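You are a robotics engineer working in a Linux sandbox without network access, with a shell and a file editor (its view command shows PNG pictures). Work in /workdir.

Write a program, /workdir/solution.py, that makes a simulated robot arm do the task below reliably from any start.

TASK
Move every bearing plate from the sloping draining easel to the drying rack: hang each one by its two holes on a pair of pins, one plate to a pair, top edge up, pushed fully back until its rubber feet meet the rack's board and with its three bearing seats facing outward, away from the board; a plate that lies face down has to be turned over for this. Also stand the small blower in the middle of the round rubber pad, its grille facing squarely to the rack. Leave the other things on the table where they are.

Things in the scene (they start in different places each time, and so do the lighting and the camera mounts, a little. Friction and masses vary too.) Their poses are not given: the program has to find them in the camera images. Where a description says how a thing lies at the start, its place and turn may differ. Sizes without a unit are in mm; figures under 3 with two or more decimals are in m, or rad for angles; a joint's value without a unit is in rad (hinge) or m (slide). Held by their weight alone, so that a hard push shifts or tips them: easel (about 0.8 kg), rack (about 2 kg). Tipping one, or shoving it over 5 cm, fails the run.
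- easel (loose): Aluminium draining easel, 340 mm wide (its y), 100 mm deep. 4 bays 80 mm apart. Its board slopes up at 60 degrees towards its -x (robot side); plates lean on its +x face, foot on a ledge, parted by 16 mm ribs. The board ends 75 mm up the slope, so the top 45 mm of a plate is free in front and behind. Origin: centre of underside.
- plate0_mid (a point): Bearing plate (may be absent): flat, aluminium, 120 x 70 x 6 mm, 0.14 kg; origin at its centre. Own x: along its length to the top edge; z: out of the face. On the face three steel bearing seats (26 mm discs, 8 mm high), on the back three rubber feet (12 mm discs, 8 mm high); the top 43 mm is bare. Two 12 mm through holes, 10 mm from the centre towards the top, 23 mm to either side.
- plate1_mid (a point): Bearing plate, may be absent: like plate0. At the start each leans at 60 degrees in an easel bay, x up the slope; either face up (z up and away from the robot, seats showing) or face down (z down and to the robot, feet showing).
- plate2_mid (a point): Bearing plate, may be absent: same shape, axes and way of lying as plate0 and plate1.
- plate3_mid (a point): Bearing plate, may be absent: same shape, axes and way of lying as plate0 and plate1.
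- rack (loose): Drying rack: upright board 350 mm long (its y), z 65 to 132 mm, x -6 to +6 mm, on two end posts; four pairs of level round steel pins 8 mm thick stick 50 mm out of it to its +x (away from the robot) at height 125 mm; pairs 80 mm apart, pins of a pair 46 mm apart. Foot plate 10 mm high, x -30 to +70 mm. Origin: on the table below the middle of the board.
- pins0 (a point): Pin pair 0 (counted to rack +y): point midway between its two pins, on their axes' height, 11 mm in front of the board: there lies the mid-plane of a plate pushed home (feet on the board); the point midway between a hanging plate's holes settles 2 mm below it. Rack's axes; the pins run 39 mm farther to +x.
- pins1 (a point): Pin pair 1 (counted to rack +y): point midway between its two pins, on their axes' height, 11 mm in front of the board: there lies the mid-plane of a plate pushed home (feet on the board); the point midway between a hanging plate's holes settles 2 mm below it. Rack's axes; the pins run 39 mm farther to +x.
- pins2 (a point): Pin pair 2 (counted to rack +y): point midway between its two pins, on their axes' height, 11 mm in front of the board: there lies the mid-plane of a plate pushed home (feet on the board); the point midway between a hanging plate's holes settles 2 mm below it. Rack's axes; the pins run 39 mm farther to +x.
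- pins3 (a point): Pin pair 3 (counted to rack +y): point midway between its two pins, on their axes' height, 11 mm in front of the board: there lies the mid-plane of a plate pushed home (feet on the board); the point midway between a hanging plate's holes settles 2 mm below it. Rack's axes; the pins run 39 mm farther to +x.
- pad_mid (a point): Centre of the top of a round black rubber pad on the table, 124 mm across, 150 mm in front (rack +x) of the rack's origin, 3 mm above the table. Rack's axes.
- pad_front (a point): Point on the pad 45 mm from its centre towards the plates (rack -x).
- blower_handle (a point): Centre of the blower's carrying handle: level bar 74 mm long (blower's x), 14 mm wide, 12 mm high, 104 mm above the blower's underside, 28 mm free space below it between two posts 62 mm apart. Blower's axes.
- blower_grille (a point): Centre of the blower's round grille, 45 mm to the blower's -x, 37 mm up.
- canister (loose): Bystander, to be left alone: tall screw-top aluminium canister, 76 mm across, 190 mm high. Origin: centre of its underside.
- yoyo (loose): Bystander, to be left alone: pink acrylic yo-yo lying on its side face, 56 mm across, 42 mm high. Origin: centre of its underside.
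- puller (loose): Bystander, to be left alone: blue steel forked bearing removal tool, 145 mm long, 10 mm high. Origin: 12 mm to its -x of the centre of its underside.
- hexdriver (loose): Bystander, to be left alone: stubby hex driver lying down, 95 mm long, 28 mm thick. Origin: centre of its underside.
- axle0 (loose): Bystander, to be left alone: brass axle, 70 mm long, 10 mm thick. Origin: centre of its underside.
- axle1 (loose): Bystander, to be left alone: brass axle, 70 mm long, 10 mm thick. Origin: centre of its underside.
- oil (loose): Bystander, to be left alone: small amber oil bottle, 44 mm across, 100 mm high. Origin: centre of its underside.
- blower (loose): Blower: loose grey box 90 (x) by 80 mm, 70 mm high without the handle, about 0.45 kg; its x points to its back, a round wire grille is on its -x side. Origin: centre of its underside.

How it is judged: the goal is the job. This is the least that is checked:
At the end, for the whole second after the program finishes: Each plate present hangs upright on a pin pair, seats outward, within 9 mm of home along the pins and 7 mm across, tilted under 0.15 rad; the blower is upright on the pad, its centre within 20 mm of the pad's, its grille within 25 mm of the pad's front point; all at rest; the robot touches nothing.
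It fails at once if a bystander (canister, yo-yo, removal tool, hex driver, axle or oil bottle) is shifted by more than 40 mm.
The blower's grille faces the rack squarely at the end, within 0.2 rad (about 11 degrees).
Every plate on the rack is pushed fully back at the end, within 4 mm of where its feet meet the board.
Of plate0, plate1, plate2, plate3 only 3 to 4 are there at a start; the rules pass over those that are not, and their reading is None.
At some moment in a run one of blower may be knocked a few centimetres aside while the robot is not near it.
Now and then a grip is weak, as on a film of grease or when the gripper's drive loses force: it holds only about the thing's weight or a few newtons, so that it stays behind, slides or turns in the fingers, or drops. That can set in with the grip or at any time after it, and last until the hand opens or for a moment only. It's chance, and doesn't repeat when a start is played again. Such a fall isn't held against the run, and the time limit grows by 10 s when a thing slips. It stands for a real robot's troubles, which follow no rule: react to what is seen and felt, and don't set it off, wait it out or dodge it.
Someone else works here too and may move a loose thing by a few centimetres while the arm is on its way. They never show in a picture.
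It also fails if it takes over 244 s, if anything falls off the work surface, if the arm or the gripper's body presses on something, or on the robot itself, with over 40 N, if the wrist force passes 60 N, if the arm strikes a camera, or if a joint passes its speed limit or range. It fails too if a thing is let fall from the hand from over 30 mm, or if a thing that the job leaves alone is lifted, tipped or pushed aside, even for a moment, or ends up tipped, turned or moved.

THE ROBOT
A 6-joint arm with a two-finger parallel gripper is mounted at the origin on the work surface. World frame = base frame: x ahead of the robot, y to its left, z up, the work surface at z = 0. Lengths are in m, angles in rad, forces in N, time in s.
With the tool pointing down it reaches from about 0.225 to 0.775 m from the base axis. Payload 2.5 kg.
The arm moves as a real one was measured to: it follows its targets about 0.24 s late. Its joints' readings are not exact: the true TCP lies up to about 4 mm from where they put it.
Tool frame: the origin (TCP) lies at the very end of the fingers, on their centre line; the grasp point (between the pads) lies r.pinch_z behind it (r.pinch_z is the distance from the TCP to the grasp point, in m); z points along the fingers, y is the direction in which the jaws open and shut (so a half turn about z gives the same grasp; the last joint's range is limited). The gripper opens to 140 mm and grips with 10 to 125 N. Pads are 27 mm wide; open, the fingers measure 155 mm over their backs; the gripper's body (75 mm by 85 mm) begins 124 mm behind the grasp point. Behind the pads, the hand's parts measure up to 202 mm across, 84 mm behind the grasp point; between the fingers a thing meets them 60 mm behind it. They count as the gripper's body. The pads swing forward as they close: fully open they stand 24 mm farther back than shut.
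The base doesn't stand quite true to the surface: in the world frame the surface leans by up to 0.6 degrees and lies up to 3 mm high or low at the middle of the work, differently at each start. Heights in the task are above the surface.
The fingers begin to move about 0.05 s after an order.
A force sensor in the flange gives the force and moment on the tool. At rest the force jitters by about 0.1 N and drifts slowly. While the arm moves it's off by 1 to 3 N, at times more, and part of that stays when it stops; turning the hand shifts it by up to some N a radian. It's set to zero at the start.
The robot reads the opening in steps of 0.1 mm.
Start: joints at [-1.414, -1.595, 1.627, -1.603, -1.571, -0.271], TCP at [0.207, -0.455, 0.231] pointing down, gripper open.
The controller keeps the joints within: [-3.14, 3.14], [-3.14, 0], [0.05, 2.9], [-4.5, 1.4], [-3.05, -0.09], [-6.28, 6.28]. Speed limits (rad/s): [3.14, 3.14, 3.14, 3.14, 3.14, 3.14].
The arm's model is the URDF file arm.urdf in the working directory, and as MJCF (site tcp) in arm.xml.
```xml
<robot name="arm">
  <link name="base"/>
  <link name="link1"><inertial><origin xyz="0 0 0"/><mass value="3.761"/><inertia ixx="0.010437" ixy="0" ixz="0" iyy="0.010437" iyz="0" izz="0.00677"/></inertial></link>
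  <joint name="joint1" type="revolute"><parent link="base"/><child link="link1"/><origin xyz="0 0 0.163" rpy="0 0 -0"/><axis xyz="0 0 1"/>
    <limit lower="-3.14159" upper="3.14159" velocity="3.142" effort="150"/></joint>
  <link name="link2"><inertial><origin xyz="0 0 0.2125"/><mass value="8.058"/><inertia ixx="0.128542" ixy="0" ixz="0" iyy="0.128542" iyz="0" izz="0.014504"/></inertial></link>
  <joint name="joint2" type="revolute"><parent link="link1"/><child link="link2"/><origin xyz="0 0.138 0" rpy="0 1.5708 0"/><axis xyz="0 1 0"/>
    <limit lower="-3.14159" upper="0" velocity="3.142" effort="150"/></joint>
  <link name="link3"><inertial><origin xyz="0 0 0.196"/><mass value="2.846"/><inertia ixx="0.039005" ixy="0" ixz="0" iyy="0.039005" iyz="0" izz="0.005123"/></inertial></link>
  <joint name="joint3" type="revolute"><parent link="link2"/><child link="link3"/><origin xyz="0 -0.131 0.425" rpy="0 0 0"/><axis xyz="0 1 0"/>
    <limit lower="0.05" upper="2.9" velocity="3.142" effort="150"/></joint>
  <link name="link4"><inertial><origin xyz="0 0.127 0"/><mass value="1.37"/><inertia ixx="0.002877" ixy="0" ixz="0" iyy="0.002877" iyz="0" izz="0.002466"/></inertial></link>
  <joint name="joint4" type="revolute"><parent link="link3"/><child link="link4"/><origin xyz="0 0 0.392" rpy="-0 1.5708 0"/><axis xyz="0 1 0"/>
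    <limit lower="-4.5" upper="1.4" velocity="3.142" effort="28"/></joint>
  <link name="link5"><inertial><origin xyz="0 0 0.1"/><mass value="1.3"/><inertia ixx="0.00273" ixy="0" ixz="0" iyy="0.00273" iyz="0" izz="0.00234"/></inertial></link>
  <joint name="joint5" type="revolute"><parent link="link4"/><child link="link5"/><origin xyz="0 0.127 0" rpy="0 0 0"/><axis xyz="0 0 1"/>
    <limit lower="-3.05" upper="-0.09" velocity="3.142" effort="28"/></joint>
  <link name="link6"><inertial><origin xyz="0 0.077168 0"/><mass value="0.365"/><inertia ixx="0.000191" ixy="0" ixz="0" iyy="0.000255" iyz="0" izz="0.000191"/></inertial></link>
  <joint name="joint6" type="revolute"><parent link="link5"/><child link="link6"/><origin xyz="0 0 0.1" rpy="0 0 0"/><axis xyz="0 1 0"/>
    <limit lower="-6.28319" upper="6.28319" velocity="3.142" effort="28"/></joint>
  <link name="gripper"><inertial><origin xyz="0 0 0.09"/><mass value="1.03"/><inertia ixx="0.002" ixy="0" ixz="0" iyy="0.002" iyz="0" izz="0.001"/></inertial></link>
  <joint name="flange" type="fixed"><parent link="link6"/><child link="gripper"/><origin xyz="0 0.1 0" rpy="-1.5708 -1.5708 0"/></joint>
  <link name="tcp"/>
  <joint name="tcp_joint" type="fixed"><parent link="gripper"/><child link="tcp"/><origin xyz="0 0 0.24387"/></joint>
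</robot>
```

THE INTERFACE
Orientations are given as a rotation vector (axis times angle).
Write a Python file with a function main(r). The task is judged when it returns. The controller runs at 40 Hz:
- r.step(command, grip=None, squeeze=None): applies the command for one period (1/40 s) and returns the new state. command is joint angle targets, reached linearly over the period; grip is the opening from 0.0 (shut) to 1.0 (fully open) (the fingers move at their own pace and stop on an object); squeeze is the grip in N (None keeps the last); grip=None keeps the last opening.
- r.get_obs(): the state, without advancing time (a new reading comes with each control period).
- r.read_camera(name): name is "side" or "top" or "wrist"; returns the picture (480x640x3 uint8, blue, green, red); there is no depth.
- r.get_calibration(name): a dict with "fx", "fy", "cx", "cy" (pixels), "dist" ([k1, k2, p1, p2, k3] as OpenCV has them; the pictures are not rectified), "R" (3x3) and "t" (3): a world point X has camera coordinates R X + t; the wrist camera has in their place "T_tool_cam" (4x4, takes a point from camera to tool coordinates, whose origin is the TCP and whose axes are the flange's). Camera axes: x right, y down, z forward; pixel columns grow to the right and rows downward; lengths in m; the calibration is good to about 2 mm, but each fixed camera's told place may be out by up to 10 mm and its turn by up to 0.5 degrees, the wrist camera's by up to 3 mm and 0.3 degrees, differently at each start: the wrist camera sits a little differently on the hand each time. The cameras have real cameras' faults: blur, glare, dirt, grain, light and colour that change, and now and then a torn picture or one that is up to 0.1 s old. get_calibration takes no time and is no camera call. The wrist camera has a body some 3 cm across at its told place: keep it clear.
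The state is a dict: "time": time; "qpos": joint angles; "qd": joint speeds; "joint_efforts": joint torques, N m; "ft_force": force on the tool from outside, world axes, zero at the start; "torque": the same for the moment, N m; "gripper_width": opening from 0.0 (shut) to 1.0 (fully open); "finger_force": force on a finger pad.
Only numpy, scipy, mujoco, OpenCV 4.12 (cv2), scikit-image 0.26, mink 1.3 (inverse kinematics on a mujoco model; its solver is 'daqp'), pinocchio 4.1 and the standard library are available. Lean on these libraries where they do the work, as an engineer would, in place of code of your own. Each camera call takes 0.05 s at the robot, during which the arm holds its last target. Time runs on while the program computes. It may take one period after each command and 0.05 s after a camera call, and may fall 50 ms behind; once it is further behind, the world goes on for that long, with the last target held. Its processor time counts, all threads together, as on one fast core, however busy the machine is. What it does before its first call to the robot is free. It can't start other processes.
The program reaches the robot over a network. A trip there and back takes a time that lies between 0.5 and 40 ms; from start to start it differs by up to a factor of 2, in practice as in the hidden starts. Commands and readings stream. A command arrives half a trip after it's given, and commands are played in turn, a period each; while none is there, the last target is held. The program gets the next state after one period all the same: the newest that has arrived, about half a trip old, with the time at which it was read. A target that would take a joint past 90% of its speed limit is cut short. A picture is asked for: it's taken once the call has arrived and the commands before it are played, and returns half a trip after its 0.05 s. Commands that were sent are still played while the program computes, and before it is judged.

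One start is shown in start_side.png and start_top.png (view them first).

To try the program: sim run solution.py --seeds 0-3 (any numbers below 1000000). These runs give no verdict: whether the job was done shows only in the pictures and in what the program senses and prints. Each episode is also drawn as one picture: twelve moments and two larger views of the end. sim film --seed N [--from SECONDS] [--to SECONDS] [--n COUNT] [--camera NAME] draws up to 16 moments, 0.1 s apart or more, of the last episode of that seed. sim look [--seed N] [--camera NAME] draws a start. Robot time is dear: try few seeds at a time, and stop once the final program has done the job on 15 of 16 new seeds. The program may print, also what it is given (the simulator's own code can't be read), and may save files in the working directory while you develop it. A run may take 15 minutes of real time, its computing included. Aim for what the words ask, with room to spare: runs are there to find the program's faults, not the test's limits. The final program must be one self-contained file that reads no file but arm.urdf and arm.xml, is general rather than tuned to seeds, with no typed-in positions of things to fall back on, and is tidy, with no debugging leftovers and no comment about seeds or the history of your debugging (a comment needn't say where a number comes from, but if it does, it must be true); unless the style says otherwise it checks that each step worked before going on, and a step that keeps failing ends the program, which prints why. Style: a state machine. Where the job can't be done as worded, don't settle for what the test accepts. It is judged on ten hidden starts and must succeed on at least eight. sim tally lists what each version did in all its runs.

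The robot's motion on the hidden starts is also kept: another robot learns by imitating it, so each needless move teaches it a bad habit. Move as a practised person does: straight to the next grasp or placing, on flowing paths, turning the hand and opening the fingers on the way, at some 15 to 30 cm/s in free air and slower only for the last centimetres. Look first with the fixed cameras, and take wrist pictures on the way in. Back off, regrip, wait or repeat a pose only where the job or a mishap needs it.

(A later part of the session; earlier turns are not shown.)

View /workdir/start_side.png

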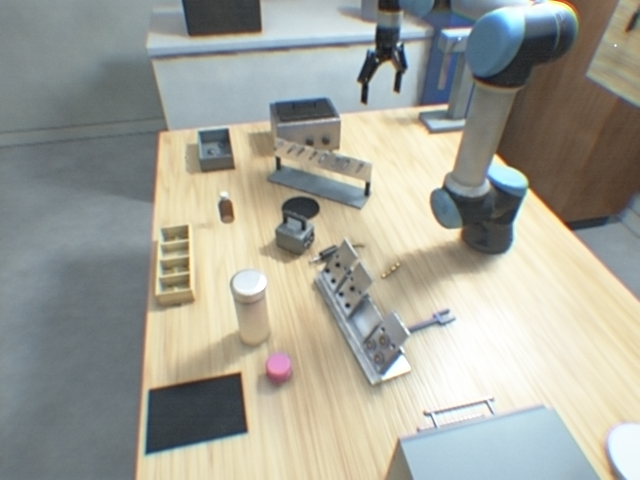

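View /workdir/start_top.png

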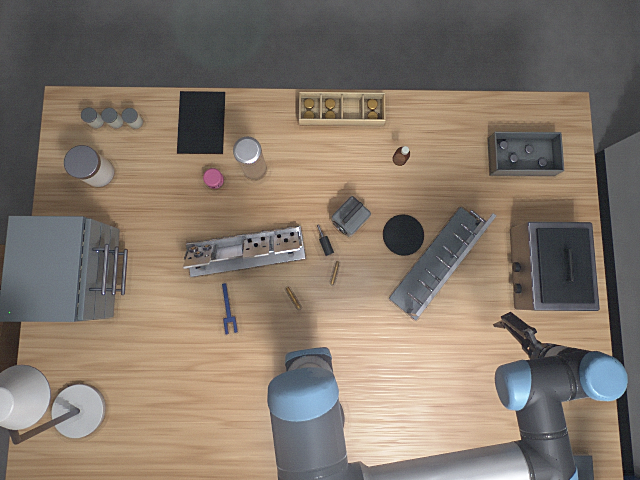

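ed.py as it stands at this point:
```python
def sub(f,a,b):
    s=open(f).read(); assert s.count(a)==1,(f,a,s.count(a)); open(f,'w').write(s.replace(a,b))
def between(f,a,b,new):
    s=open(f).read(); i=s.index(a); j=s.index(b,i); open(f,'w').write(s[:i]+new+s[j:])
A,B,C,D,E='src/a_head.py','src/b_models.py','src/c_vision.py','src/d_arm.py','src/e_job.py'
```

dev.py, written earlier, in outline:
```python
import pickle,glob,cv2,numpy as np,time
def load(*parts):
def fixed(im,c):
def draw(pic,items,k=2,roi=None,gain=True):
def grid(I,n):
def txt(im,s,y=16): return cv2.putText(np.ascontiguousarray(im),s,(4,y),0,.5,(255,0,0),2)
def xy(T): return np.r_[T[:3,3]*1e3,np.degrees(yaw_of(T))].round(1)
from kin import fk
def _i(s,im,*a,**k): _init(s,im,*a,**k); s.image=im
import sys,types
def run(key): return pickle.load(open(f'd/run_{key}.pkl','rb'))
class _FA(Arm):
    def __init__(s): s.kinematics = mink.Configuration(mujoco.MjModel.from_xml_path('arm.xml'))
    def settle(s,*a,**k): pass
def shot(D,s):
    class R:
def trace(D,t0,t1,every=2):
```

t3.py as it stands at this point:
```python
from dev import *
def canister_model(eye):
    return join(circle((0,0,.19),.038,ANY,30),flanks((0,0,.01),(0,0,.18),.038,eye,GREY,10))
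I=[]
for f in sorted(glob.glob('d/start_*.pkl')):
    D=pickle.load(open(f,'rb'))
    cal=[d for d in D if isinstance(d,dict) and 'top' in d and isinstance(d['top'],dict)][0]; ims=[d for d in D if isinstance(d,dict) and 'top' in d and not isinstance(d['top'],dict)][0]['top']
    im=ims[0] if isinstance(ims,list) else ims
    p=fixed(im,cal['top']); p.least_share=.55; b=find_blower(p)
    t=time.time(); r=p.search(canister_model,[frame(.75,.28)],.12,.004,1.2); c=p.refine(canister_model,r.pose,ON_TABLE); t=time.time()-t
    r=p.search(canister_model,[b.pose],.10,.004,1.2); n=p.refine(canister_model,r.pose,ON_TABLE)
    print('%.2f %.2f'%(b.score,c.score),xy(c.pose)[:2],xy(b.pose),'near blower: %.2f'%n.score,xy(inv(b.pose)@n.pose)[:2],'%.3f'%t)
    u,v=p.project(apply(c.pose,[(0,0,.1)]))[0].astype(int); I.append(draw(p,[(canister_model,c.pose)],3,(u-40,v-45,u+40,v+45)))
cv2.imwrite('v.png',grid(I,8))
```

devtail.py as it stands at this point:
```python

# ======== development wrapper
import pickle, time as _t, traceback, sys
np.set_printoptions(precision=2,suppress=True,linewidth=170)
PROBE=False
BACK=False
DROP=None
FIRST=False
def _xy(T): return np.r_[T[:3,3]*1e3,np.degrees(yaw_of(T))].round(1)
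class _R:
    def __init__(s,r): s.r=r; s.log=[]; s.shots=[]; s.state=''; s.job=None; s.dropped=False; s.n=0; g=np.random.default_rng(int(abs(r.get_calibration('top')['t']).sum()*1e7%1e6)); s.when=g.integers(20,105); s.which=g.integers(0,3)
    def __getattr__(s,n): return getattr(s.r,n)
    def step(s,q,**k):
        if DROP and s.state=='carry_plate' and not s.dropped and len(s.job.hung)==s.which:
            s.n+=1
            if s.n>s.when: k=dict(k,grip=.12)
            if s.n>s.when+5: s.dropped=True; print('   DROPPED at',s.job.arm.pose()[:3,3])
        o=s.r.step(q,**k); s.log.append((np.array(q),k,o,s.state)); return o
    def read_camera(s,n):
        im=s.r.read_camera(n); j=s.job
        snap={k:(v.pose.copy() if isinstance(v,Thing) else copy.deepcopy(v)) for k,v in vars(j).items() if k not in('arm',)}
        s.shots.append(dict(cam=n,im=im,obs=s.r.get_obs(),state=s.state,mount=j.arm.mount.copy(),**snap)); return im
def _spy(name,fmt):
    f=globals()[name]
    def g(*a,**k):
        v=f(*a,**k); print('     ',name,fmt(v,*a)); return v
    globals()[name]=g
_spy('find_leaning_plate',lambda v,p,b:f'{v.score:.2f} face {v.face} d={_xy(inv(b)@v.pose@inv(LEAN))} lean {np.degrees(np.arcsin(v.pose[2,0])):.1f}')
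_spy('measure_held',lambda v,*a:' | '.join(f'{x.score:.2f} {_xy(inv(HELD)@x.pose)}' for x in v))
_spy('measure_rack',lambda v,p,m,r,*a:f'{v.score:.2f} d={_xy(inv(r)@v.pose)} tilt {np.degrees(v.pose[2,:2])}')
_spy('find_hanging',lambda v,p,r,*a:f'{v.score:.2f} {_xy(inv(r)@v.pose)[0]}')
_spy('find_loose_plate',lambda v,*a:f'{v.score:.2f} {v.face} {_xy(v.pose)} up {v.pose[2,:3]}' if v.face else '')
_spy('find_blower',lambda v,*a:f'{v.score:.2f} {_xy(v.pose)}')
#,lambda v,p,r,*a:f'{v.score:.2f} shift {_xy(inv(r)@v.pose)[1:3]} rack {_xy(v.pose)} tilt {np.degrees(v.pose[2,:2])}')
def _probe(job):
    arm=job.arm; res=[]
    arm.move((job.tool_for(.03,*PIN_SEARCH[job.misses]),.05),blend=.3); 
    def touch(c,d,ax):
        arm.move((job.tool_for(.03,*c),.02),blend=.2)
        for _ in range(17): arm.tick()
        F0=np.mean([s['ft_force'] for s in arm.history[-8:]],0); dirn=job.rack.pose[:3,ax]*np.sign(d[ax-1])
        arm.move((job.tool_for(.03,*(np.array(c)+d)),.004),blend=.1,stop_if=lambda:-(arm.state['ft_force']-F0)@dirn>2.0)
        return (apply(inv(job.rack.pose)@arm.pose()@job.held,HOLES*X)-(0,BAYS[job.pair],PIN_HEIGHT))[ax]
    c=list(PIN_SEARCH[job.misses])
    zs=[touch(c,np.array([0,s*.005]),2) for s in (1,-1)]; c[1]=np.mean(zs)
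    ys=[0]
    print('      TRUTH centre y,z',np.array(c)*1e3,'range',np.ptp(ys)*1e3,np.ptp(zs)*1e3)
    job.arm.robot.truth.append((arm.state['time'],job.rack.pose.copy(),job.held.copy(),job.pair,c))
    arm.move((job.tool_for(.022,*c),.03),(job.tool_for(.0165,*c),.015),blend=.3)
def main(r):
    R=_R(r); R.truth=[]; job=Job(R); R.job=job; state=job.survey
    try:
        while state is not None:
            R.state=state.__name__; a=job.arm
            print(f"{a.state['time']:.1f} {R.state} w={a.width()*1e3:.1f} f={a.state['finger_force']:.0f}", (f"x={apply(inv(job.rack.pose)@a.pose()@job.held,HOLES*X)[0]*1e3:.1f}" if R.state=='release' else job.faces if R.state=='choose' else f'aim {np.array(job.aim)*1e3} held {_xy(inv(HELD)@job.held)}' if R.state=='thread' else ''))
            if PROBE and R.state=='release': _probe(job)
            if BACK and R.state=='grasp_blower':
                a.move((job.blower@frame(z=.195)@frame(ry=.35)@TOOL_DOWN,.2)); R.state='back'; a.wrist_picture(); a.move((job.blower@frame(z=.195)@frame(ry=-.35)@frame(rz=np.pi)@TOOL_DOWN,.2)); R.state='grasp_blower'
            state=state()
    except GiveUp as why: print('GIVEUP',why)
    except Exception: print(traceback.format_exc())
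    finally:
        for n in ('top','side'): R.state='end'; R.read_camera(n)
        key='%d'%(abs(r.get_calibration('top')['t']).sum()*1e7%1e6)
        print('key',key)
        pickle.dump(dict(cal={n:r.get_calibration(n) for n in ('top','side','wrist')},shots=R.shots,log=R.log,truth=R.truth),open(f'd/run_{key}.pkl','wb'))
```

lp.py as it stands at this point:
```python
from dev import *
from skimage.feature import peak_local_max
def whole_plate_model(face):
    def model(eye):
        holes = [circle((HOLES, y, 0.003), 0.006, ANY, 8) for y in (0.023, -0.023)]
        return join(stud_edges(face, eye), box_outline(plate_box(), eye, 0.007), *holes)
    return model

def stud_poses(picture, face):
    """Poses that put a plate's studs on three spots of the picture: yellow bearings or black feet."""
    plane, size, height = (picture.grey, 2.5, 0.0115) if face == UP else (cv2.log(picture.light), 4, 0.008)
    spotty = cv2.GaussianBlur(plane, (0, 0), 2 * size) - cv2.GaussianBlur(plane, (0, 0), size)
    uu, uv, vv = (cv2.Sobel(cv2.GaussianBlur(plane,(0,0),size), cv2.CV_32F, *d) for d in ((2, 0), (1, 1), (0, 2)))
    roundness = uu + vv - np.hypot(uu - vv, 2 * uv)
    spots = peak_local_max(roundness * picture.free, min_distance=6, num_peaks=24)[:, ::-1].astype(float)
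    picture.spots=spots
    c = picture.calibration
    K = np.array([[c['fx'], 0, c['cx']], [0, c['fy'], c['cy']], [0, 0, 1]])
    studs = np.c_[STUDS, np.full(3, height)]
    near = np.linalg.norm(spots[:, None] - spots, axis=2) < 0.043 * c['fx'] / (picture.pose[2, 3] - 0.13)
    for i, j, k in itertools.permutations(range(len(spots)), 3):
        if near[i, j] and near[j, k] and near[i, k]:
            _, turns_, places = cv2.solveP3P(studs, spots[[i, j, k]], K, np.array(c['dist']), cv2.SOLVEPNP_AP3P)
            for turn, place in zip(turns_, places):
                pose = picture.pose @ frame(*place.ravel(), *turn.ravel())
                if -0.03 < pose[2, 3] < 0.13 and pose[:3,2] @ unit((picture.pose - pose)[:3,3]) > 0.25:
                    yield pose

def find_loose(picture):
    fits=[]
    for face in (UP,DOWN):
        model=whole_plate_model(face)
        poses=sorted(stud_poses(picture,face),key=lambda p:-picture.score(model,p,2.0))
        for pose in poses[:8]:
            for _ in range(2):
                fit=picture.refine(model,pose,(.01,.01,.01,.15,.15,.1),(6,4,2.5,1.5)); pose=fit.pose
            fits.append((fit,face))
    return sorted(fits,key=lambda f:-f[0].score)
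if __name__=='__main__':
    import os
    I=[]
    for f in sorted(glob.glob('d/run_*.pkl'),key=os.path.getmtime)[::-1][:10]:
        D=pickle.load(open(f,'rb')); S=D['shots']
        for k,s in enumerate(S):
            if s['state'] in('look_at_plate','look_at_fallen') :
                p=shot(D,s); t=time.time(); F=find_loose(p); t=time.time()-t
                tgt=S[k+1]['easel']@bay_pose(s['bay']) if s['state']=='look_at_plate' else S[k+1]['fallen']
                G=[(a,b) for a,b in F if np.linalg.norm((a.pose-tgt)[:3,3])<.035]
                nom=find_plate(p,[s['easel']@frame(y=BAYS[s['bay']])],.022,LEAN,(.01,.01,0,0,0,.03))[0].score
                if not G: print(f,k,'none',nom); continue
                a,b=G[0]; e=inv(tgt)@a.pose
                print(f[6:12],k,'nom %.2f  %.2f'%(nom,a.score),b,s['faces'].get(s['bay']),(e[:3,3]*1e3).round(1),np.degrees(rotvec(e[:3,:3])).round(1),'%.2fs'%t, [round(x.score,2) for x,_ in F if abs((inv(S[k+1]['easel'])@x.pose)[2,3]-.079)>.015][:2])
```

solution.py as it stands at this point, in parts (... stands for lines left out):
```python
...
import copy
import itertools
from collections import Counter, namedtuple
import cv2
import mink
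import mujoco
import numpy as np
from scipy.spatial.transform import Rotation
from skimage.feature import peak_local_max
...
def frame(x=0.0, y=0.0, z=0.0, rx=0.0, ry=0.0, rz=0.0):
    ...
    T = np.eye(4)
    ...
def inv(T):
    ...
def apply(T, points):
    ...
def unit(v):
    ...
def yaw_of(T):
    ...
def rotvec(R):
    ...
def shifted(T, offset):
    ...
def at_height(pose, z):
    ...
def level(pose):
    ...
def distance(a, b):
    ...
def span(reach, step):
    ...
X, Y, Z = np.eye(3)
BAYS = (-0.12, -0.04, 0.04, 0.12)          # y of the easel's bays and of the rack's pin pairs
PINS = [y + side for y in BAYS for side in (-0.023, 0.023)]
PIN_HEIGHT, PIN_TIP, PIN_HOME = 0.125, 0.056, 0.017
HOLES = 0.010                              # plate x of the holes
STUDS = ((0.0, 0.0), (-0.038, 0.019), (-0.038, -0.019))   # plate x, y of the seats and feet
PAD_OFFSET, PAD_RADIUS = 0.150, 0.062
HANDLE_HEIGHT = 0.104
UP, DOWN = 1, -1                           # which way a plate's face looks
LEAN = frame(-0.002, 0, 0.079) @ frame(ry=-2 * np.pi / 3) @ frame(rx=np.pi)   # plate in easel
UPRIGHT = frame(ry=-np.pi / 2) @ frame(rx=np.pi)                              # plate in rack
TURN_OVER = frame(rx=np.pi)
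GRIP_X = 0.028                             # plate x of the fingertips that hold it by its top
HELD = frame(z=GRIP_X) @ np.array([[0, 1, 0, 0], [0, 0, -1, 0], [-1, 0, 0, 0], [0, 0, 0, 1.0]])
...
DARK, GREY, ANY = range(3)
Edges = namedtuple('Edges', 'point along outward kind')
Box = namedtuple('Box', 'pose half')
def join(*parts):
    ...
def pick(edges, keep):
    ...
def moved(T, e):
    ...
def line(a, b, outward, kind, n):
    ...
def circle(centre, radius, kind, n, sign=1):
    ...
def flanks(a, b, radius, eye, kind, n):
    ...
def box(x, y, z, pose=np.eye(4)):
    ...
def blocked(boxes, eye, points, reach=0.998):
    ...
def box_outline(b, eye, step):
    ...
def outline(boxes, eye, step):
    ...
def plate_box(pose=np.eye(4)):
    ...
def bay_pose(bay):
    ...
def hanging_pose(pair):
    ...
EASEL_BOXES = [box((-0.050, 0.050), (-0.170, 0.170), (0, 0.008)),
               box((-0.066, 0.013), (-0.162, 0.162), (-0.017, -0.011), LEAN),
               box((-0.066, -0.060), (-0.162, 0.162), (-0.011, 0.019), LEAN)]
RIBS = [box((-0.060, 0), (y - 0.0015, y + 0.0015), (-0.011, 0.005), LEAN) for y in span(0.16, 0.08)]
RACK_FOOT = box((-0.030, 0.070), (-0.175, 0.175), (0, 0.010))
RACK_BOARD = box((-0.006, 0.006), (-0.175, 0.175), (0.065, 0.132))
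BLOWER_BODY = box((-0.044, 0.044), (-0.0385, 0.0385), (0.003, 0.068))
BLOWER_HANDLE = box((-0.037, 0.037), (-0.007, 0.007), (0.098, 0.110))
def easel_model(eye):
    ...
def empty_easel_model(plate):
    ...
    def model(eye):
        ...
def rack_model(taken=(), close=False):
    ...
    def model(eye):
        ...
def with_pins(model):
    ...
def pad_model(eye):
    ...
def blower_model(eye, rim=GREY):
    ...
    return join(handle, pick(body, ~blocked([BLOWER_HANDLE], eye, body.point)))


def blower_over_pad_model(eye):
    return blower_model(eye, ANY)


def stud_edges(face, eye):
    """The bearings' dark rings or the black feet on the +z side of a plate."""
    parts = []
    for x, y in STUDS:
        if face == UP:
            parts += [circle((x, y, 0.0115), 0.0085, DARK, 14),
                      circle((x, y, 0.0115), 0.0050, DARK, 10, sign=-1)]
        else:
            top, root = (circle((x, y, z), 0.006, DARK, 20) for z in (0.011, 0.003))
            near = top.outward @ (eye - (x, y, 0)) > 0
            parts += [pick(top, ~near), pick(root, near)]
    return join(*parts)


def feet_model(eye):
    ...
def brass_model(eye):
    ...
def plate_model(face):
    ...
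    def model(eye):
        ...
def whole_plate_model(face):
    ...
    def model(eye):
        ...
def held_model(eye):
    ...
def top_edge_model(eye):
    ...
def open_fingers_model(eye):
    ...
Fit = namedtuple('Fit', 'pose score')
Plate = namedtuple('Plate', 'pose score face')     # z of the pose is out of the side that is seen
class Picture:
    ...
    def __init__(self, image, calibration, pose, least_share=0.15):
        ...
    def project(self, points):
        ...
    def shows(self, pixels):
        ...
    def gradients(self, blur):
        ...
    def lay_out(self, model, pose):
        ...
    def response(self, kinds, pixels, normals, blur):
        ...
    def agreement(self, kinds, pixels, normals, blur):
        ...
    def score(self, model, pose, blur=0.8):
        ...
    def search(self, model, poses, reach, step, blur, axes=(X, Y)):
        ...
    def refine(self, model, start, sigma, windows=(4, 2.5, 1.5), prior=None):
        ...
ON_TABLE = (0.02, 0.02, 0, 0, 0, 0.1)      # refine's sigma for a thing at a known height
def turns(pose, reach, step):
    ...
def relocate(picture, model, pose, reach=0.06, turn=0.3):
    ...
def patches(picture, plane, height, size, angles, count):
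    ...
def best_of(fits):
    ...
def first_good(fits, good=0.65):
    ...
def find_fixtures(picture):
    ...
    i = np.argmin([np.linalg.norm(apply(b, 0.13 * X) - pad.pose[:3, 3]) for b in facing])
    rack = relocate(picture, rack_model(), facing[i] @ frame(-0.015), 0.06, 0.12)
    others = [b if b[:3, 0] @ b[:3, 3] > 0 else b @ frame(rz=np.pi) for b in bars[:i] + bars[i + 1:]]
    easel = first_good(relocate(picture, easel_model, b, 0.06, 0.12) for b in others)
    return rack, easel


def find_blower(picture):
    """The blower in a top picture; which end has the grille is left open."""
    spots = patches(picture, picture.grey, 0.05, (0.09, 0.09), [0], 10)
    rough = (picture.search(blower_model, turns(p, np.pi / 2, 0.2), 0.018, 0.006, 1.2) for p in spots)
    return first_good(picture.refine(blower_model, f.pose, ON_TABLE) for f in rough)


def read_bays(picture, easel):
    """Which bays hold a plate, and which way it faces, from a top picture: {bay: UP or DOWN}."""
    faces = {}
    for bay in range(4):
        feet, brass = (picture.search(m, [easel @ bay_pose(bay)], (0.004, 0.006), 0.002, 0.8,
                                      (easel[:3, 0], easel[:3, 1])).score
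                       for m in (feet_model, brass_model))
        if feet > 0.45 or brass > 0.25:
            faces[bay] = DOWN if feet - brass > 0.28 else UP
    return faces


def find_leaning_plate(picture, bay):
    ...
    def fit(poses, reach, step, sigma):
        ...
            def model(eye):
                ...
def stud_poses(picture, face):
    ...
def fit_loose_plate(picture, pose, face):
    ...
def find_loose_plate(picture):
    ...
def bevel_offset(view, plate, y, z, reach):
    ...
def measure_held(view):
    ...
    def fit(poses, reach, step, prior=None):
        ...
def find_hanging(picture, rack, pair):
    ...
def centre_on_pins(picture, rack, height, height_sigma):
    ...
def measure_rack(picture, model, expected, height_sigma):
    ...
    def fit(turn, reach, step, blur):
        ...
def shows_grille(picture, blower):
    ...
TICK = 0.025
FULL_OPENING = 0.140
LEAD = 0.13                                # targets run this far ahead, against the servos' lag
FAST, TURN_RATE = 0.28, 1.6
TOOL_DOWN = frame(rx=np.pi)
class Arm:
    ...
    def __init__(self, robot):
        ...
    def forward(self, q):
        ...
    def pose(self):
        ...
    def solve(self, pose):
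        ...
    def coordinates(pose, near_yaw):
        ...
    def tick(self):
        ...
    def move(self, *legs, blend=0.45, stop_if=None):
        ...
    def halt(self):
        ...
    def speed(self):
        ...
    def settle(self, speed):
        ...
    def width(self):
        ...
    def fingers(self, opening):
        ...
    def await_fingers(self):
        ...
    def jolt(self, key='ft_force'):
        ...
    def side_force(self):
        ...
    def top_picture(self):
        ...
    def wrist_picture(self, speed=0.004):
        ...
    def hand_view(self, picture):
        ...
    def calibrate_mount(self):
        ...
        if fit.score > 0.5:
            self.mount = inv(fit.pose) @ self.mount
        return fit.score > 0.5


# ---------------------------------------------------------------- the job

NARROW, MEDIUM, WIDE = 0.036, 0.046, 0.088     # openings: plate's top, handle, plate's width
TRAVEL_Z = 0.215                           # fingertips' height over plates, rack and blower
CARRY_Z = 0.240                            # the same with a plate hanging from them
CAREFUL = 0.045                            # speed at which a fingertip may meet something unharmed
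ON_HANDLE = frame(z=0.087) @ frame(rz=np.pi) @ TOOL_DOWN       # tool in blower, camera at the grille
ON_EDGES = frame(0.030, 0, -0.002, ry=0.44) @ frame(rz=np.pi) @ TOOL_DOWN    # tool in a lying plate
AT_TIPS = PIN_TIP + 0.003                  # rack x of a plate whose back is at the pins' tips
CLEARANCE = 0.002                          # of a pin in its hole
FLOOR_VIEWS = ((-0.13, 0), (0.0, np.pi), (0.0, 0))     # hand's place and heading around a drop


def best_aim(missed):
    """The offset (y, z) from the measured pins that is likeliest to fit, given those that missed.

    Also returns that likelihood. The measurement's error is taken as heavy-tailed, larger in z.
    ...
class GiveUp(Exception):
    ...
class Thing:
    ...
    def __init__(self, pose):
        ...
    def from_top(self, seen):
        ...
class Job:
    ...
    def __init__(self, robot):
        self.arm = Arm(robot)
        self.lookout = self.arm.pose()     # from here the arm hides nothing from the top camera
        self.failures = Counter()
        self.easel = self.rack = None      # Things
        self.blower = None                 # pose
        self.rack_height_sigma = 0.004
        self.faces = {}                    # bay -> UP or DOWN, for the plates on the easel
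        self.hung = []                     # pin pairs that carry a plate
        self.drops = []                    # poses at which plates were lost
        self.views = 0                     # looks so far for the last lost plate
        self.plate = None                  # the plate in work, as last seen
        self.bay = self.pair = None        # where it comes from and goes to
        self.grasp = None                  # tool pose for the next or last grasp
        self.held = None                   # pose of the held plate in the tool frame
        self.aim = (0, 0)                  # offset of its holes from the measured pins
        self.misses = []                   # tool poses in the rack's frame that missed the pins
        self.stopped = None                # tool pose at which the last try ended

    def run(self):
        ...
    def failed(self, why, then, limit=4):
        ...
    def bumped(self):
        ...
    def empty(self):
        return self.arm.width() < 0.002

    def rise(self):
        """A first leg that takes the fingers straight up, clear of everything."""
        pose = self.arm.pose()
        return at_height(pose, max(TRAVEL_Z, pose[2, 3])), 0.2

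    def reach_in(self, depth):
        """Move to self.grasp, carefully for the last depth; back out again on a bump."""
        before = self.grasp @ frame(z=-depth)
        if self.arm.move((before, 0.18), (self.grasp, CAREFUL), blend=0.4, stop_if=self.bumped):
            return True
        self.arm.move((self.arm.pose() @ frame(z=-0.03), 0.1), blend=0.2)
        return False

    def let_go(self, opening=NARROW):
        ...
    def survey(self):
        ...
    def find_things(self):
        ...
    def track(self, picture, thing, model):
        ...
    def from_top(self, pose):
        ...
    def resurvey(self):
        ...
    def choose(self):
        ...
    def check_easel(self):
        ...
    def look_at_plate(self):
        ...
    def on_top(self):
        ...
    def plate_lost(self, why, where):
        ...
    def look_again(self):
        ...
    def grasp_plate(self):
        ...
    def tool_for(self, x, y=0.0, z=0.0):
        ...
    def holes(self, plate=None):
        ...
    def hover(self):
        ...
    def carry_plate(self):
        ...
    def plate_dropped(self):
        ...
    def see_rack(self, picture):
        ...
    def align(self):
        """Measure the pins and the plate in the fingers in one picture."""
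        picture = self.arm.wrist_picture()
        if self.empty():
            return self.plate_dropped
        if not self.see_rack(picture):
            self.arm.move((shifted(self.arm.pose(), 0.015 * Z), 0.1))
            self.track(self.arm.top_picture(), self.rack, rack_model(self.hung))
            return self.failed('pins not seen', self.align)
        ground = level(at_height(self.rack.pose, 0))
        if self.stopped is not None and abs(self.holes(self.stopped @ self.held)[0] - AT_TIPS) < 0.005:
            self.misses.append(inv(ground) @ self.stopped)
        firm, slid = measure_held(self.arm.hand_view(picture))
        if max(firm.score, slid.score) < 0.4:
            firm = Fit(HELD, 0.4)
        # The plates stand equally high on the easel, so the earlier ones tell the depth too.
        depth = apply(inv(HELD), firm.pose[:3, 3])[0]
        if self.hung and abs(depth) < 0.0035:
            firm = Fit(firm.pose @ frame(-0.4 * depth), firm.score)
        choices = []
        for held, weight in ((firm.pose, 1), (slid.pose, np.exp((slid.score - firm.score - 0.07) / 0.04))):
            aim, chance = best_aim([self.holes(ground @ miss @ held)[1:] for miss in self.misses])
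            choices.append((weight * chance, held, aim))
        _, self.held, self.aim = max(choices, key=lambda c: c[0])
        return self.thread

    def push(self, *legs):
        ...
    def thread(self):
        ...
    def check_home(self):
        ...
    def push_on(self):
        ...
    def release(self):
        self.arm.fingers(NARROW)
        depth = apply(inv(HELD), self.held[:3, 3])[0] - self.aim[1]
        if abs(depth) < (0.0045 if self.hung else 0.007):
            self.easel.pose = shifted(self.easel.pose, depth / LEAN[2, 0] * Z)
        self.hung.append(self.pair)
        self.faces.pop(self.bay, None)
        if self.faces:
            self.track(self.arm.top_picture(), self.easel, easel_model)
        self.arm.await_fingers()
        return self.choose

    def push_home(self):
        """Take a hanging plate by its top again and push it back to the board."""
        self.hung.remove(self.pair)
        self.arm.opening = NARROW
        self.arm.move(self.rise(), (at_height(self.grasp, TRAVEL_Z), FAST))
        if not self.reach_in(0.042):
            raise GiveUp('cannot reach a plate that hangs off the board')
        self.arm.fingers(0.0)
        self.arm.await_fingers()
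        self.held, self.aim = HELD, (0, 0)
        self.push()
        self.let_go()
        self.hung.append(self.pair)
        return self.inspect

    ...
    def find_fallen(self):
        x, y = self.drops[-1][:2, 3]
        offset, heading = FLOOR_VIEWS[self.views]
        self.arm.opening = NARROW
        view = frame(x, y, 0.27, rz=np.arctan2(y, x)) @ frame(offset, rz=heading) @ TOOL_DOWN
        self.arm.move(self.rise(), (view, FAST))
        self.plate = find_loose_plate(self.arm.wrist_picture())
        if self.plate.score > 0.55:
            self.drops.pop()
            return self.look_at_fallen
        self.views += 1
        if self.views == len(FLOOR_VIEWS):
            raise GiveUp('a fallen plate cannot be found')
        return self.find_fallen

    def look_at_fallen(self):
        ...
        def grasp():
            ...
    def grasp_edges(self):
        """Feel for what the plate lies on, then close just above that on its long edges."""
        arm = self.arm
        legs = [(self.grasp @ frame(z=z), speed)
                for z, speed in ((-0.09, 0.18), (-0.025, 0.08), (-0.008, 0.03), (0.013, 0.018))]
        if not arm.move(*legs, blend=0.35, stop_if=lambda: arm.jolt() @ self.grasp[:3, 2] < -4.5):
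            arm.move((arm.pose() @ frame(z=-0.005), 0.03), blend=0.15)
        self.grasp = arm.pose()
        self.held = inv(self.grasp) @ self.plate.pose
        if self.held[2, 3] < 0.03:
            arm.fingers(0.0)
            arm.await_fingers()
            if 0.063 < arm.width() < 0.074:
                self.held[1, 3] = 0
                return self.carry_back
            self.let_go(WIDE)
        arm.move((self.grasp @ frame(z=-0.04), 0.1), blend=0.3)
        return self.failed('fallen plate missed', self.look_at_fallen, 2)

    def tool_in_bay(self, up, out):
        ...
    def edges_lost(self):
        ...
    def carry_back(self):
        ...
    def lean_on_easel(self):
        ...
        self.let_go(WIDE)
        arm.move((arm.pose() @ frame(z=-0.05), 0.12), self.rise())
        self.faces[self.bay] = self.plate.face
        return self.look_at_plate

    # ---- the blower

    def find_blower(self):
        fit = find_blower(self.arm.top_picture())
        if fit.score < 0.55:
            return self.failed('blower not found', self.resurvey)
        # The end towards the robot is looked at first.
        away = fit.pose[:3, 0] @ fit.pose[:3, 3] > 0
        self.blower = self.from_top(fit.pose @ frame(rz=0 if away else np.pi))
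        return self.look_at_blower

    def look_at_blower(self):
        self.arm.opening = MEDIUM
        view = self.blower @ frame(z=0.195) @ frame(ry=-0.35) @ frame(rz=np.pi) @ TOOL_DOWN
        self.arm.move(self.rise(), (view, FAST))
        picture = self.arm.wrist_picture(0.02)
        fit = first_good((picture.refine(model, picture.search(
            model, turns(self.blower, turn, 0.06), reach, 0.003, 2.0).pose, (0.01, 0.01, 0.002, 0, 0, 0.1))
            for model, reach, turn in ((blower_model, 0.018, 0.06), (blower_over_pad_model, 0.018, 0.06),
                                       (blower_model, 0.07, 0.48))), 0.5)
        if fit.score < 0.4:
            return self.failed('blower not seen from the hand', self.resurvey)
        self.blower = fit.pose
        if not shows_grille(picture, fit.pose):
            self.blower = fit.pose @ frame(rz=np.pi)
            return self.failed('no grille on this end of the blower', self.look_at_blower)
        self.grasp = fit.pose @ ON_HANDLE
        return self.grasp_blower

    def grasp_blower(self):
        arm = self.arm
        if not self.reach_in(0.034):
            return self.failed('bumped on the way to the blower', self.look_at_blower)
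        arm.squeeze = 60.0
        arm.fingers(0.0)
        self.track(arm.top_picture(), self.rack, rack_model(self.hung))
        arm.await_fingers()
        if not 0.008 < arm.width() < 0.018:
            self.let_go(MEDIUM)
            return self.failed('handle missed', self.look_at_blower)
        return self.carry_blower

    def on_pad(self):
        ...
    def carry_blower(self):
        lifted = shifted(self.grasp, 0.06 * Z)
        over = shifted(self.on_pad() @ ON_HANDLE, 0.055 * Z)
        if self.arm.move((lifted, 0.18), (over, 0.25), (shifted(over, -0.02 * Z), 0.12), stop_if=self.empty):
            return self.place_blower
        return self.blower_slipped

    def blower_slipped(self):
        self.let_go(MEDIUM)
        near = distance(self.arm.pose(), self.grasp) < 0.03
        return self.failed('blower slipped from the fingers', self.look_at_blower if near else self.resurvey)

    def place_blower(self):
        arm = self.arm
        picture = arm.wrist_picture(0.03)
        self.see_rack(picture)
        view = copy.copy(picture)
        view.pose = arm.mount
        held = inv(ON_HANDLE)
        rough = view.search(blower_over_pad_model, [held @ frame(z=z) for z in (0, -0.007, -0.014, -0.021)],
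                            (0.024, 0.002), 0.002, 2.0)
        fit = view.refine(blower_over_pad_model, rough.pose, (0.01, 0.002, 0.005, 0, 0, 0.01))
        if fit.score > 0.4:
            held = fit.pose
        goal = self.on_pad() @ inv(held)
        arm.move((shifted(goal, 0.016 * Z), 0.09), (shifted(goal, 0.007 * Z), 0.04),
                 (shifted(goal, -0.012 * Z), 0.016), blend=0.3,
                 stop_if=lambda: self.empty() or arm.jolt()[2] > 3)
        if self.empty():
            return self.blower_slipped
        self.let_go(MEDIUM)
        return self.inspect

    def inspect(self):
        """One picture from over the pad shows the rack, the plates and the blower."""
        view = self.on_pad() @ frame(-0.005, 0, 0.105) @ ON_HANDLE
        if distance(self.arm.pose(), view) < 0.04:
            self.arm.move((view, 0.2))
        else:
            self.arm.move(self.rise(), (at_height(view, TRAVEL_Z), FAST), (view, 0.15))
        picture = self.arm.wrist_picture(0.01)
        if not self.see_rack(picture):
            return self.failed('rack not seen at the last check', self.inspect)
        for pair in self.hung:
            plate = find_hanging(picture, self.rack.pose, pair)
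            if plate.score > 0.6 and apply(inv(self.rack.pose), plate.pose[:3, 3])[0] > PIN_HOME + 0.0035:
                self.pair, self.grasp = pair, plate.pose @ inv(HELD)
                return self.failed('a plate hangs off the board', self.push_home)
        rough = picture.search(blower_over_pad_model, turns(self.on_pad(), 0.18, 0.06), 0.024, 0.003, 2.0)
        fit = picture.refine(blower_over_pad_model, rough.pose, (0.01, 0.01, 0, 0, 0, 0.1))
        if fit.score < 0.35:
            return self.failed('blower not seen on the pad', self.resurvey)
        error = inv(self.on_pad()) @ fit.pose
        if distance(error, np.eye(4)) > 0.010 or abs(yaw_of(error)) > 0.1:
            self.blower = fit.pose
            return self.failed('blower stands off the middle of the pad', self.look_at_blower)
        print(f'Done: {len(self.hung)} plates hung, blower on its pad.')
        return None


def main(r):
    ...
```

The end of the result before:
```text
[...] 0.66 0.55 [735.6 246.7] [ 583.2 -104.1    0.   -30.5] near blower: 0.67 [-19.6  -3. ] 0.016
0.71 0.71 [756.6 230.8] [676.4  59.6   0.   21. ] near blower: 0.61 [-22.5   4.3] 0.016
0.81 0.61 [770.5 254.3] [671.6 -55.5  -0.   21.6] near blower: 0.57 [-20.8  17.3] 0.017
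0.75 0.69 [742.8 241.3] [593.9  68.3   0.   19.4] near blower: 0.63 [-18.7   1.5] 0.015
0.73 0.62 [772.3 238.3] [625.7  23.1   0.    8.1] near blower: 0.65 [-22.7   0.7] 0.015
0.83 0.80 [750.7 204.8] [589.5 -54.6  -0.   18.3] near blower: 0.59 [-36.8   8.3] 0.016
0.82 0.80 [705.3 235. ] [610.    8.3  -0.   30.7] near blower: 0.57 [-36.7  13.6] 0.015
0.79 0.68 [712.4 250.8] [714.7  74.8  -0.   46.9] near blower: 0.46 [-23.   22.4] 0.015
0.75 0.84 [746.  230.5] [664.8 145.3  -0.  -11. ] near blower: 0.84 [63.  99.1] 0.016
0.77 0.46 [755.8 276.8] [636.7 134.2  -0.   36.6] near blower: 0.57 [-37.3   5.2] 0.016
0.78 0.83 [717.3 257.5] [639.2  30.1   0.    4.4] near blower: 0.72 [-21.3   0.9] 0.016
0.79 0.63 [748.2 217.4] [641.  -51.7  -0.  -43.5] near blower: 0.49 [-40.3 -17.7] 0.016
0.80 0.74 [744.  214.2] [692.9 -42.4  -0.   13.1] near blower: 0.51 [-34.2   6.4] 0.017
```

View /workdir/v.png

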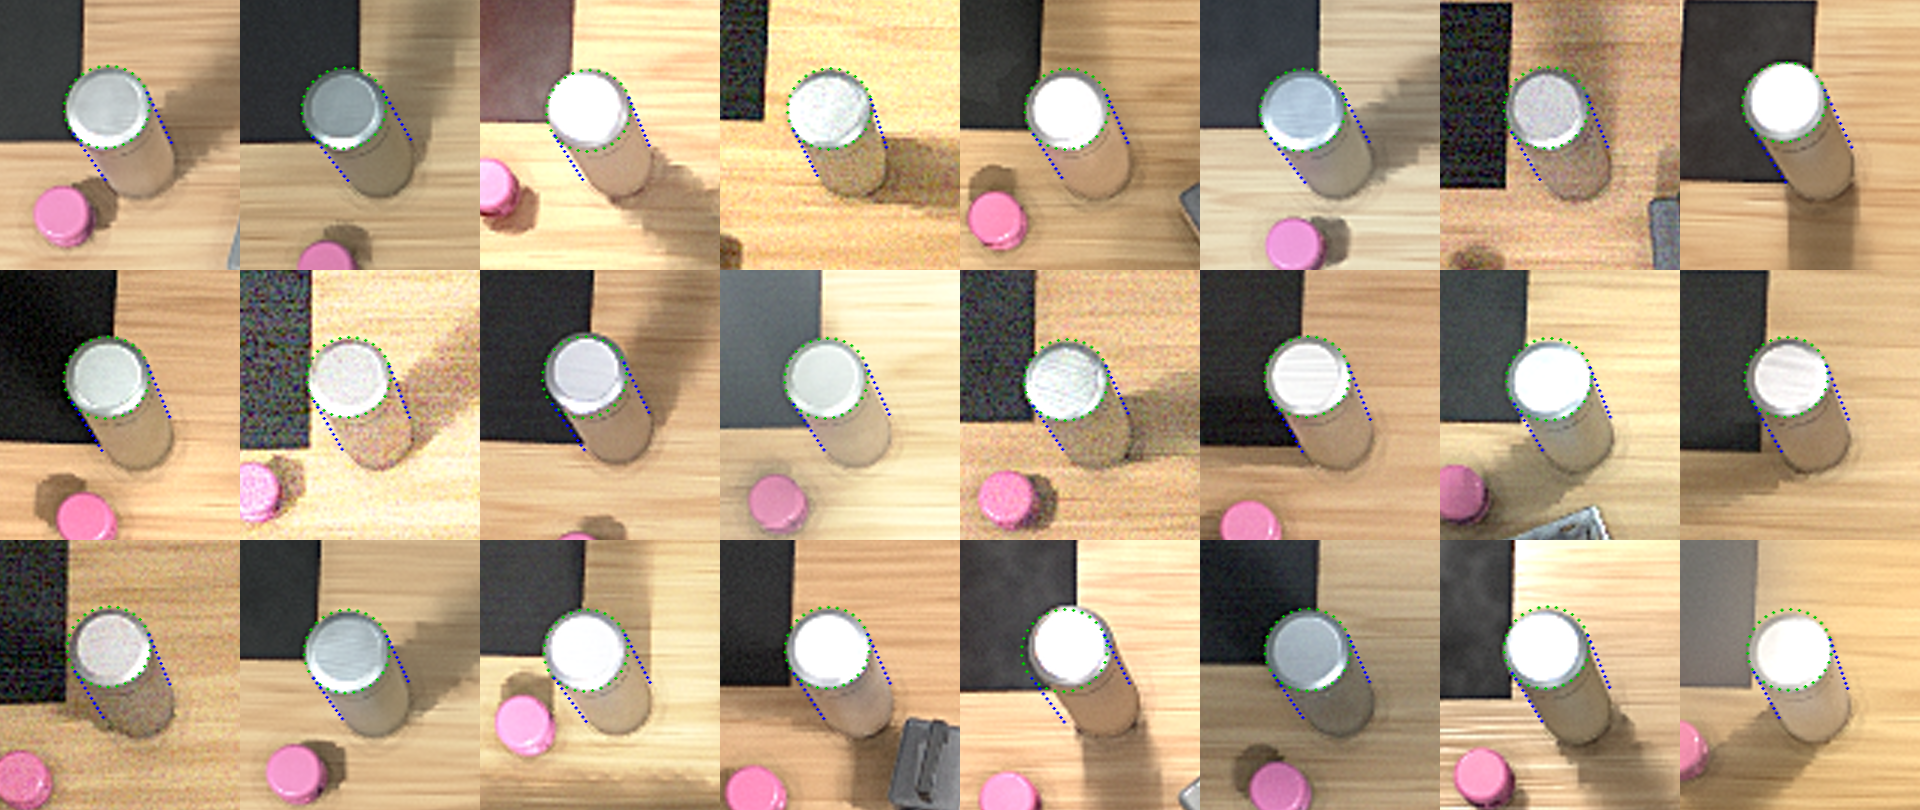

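```bash
cd /workdir; python3 - <<'E'
from ed import *
sub(B,"def stud_edges(",'''def canister_model(eye):
    return join(circle((0, 0, 0.190), 0.037, ANY, 30), circle((0, 0, 0.190), 0.035, GREY, 20),
                flanks((0, 0, 0.02), (0, 0, 0.16), 0.038, eye, ANY, 8))


def stud_edges(''')
sub(C,"def read_bays(",'''def canister_beside(picture, blower):
    """Whether the canister, the one thing taller than the fingers, is close to a side of the blower."""
    def score(centres, reach):
        return picture.search(canister_model, [blower @ frame(*c) for c in centres], reach, 0.003, 1.2,
                              blower[:3, :2].T).score
    sides = score(((0, 0.102), (0, -0.102)), (0.069, 0.027))
    ends = score(((0.112, 0), (-0.112, 0)), (0.033, 0.069))
    return sides > max(0.5, ends)


def read_bays(''')
sub(E,"NARROW, MEDIUM, WIDE = 0.036, 0.046, 0.088     # openings: plate's top, handle, plate's width\n","NARROW, WIDE = 0.036, 0.088                # openings for a plate's top and for its long edges\n")
between(E,"ON_HANDLE = ","ON_EDGES",'''Grip = namedtuple('Grip', 'pose opening width')                # tool in blower, and the fingers' gaps
ACROSS_HANDLE = Grip(frame(z=0.087, rz=np.pi) @ TOOL_DOWN, 0.046, 0.014)
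ALONG_HANDLE = Grip(frame(z=0.082, rz=-np.pi / 2) @ TOOL_DOWN, 0.104, 0.074)
''')
sub(E,"((-0.13, 0), (0.0, np.pi), (0.0, 0))     #","((-0.05, 0), (0.07, 0), (0, np.pi))      #")
sub(E,"frame(x, y, 0.27,","frame(x, y, 0.29,")
sub(E,"        self.blower = None                 # pose\n","        self.blower = self.grip = None     # its pose, and how it is taken\n")
sub(E,"        self.aim = (0, 0)  ","        self.depth_bias = 0.0              # of the measured depth of a plate in the fingers\n        self.aim = (0, 0)  ")
sub(E,"""        depth = apply(inv(HELD), firm.pose[:3, 3])[0]
        if self.hung and abs(depth) < 0.0035:
            firm = Fit(firm.pose @ frame(-0.4 * depth), firm.score)
""","""        depth = apply(inv(HELD), firm.pose[:3, 3])[0] - self.depth_bias
        pull = 0.4 * depth if self.hung and abs(depth) < 0.0035 else 0
        firm = Fit(firm.pose @ frame(-self.depth_bias - pull), firm.score)
""")
sub(E,"        self.hung.append(self.pair)\n        self.faces.pop","        self.depth_bias += 0.5 * np.clip(self.aim[1], -0.003, 0.003)\n        self.hung.append(self.pair)\n        self.faces.pop")
sub(E,"((-0.09, 0.18), (-0.025, 0.08), (-0.008, 0.03), (0.013, 0.018))","((-0.15, 0.1), (-0.008, 0.03), (0.013, 0.018))")
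between(E,"    def find_blower(","    def look_at_blower(",'''    def find_blower(self):
        picture = self.arm.top_picture()
        fit = find_blower(picture)
        if fit.score < 0.48:
            return self.failed('blower not found', self.resurvey)
        self.grip = ALONG_HANDLE if canister_beside(picture, fit.pose) else ACROSS_HANDLE
        # The end towards the robot is looked at first.
        away = fit.pose[:3, 0] @ fit.pose[:3, 3] > 0
        self.blower = self.from_top(fit.pose @ frame(rz=0 if away else np.pi))
        return self.look_at_blower

''')
sub(E,"self.arm.opening = MEDIUM","self.arm.opening = self.grip.opening")
sub(E,"view = self.blower @ frame(z=0.195) @","view = self.blower @ frame(z=0.2) @")
sub(E,"self.grasp = fit.pose @ ON_HANDLE","self.grasp = fit.pose @ self.grip.pose")
sub(E,"""        if not self.reach_in(0.034):""","""        # With the canister close by, the hand turns above it.
        above = [(at_height(self.grasp, TRAVEL_Z), 0.2)] if self.grip is ALONG_HANDLE else []
        if not self.reach_in(0.034, *above):""")
sub(E,"    def reach_in(self, depth):","    def reach_in(self, depth, *legs):")
sub(E,"""        before = self.grasp @ frame(z=-depth)
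        if self.arm.move((before, 0.18), (self.grasp, CAREFUL), blend=0.4, stop_if=self.bumped):""","""        legs += ((self.grasp @ frame(z=-depth), 0.18), (self.grasp, CAREFUL))
        if self.arm.move(*legs, blend=0.4, stop_if=self.bumped):""")
sub(E,"if not 0.008 < arm.width() < 0.018:","if not -0.006 < arm.width() - self.grip.width < 0.004:")
s=open(E).read().replace("let_go(MEDIUM)","let_go(self.grip.opening)"); open(E,'w').write(s)
between(E,"        lifted = shifted(self.grasp, 0.06","            return self.place_blower",'''        goal = self.on_pad() @ self.grip.pose
        way = apply(inv(self.easel.pose), np.linspace(self.grasp[:3, 3], goal[:3, 3], 20))
        lift = 0.125 if (np.abs(way[:, :2]) < (0.12, 0.24)).all(1).any() else 0.06     # over the easel
        if self.arm.move((shifted(self.grasp, lift * Z), 0.18), (shifted(goal, lift * Z), 0.25),
                         (shifted(goal, 0.035 * Z), 0.14), stop_if=self.empty):
''')
sub(E,"held = inv(ON_HANDLE)","held = inv(self.grip.pose)")
sub(E,"(0.01, 0.002, 0.005, 0, 0, 0.01)","(0.005, 0.005, 0.005, 0, 0, 0.01)")
sub(E,"frame(-0.005, 0, 0.105) @ ON_HANDLE","frame(-0.005, 0, 0.105) @ ACROSS_HANDLE.pose")
sub('devtail.py',"_spy('find_blower'","_spy('canister_beside',lambda v,*a:v)\n_spy('find_blower'")
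E
cat > t3.py <<'E'
from dev import *
def sc(p,b):
    f=lambda cs,r:p.search(canister_model,[b@frame(*c) for c in cs],r,.003,1.2,b[:3,:2].T).score
    return f(((0,.102),(0,-.102)),(.069,.027)),f(((.112,0),(-.112,0)),(.033,.069))
P=[]
for f in sorted(glob.glob('d/start_*.pkl')):
    D=pickle.load(open(f,'rb'))
    cal=[d for d in D if isinstance(d,dict) and 'top' in d and isinstance(d['top'],dict)][0]; ims=[d for d in D if isinstance(d,dict) and 'top' in d and not isinstance(d['top'],dict)][0]['top']
    p=fixed(ims[0] if isinstance(ims,list) else ims,cal['top']); p.least_share=.55; P.append((f,p))
for f in glob.glob('d/run_*.pkl'):
    D=run(f[6:-4]); S=[s for s in D['shots'] if s['cam']=='top' and s['state'] in('find_blower','resurvey')]
    if S: P.append((f,shot(D,S[-1])))
for f,p in P:
    b=find_blower(p); c=p.search(canister_model,[frame(.75,.26)],.06,.003,1.2); t=time.time(); s=sc(p,b.pose)
    print(f[-10:],'blower %.2f can %.2f'%(b.score,c.score),xy(inv(b.pose)@c.pose)[:2],'%.2f %.2f'%s,'%.3f'%(time.time()-t))
E
python3 t3.py
```

```text
356047.pkl blower 0.76 can 0.74 [ 50.7 158.2] 0.23 0.12 0.015
789905.pkl blower 0.79 can 0.66 [ 81.5 208.5] 0.40 0.29 0.016
529307.pkl blower 0.75 can 0.85 [-25.5 158.2] 0.24 0.36 0.019
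649707.pkl blower 0.80 can 0.85 [167.7 161.6] 0.19 0.23 0.011
146458.pkl blower 0.81 can 0.73 [128.5  93.2] 0.22 0.18 0.011
457073.pkl blower 0.78 can 0.70 [-111.5  289.4] 0.17 0.30 0.011
737901.pkl blower 0.83 can 0.75 [102.5 108.4] 0.29 0.34 0.011
644660.pkl blower 0.80 can 0.83 [-83.9 283.6] 0.17 0.32 0.011
572185.pkl blower 0.83 can 0.79 [ -8.5 206.2] 0.17 0.42 0.011
854934.pkl blower 0.74 can 0.71 [202.7 261.8] 0.21 0.23 0.011
531502.pkl blower 0.79 can 0.74 [151.7 261.9] 0.34 0.21 0.011
686058.pkl blower 0.66 can 0.65 [-46.1 377.9] 0.37 0.31 0.011
713339.pkl blower 0.71 can 0.77 [135.5 130.4] 0.22 0.22 0.011
167270.pkl blower 0.81 can 0.78 [202.4 249.5] 0.23 0.30 0.011
339619.pkl blower 0.75 can 0.74 [195.4 112.1] 0.24 0.45 0.011
018584.pkl blower 0.73 can 0.76 [173.8 190.3] 0.17 0.22 0.011
614901.pkl blower 0.83 can 0.80 [233.4 194. ] 0.31 0.23 0.011
159731.pkl blower 0.82 can 0.76 [195.4 148.8] 0.28 0.41 0.011
144912.pkl blower 0.79 can 0.70 [123.9 121. ] 0.33 0.19 0.011
187137.pkl blower 0.75 can 0.80 [62.1 95.4] 0.81 0.16 0.011
659592.pkl blower 0.77 can 0.77 [178.5  35.2] 0.30 0.39 0.011
246392.pkl blower 0.78 can 0.75 [ 91.8 217.5] 0.18 0.29 0.012
924238.pkl blower 0.79 can 0.84 [-108.9  268.6] 0.22 0.36 0.012
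716221.pkl blower 0.80 can 0.76 [104.3 237. ] 0.21 0.38 0.011
771863.pkl blower 0.65 can 0.75 [137.4 182.3] 0.17 0.31 0.011
749199.pkl blower 0.86 can 0.79 [-14.2 156.9] 0.19 0.35 0.012
439107.pkl blower 0.67 can 0.76 [250.6 166.9] 0.34 0.51 0.011
712452.pkl blower 0.79 can 0.80 [235.4 191.6] 0.48 0.23 0.011
593808.pkl blower 0.67 can 0.59 [ -0.4 351.3] 0.22 0.29 0.011
375724.pkl blower 0.79 can 0.83 [ 26.7 173.8] 0.39 0.41 0.011
495336.pkl blower 0.72 can 0.76 [259.  194.4] 0.29 0.31 0.011
640839.pkl blower 0.75 can 0.66 [127.8 247.5] 0.45 0.21 0.011
403216.pkl blower 0.73 can 0.74 [196.6 172.8] 0.39 0.34 0.011
549604.pkl blower 0.74 can 0.75 [130.5  92.1] 0.23 0.19 0.011
761655.pkl blower 0.75 can 0.67 [252.6 288.7] 0.19 0.45 0.011
695678.pkl blower 0.85 can 0.74 [171.7 145.2] 0.32 0.16 0.012
674651.pkl blower 0.74 can 0.85 [133.9 223. ] 0.24 0.34 0.012
694700.pkl blower 0.81 can 0.75 [95.7 53.9] 0.33 0.75 0.011
193139.pkl blower 0.75 can 0.82 [ -3.9 295.9] 0.23 0.40 0.011
685970.pkl blower 0.78 can 0.74 [ 92.1 217.3] 0.18 0.26 0.011
372404.pkl blower 0.80 can 0.70 [ 65.8 173.3] 0.37 0.18 0.011
289813.pkl blower 0.71 can 0.70 [-202.6  267.6] 0.31 0.23 0.011
333298.pkl blower 0.79 can 0.78 [166.6 226.8] 0.25 0.39 0.011
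519093.pkl blower 0.55 can 0.79 [10.6 72.9] 0.76 0.29 0.011
```

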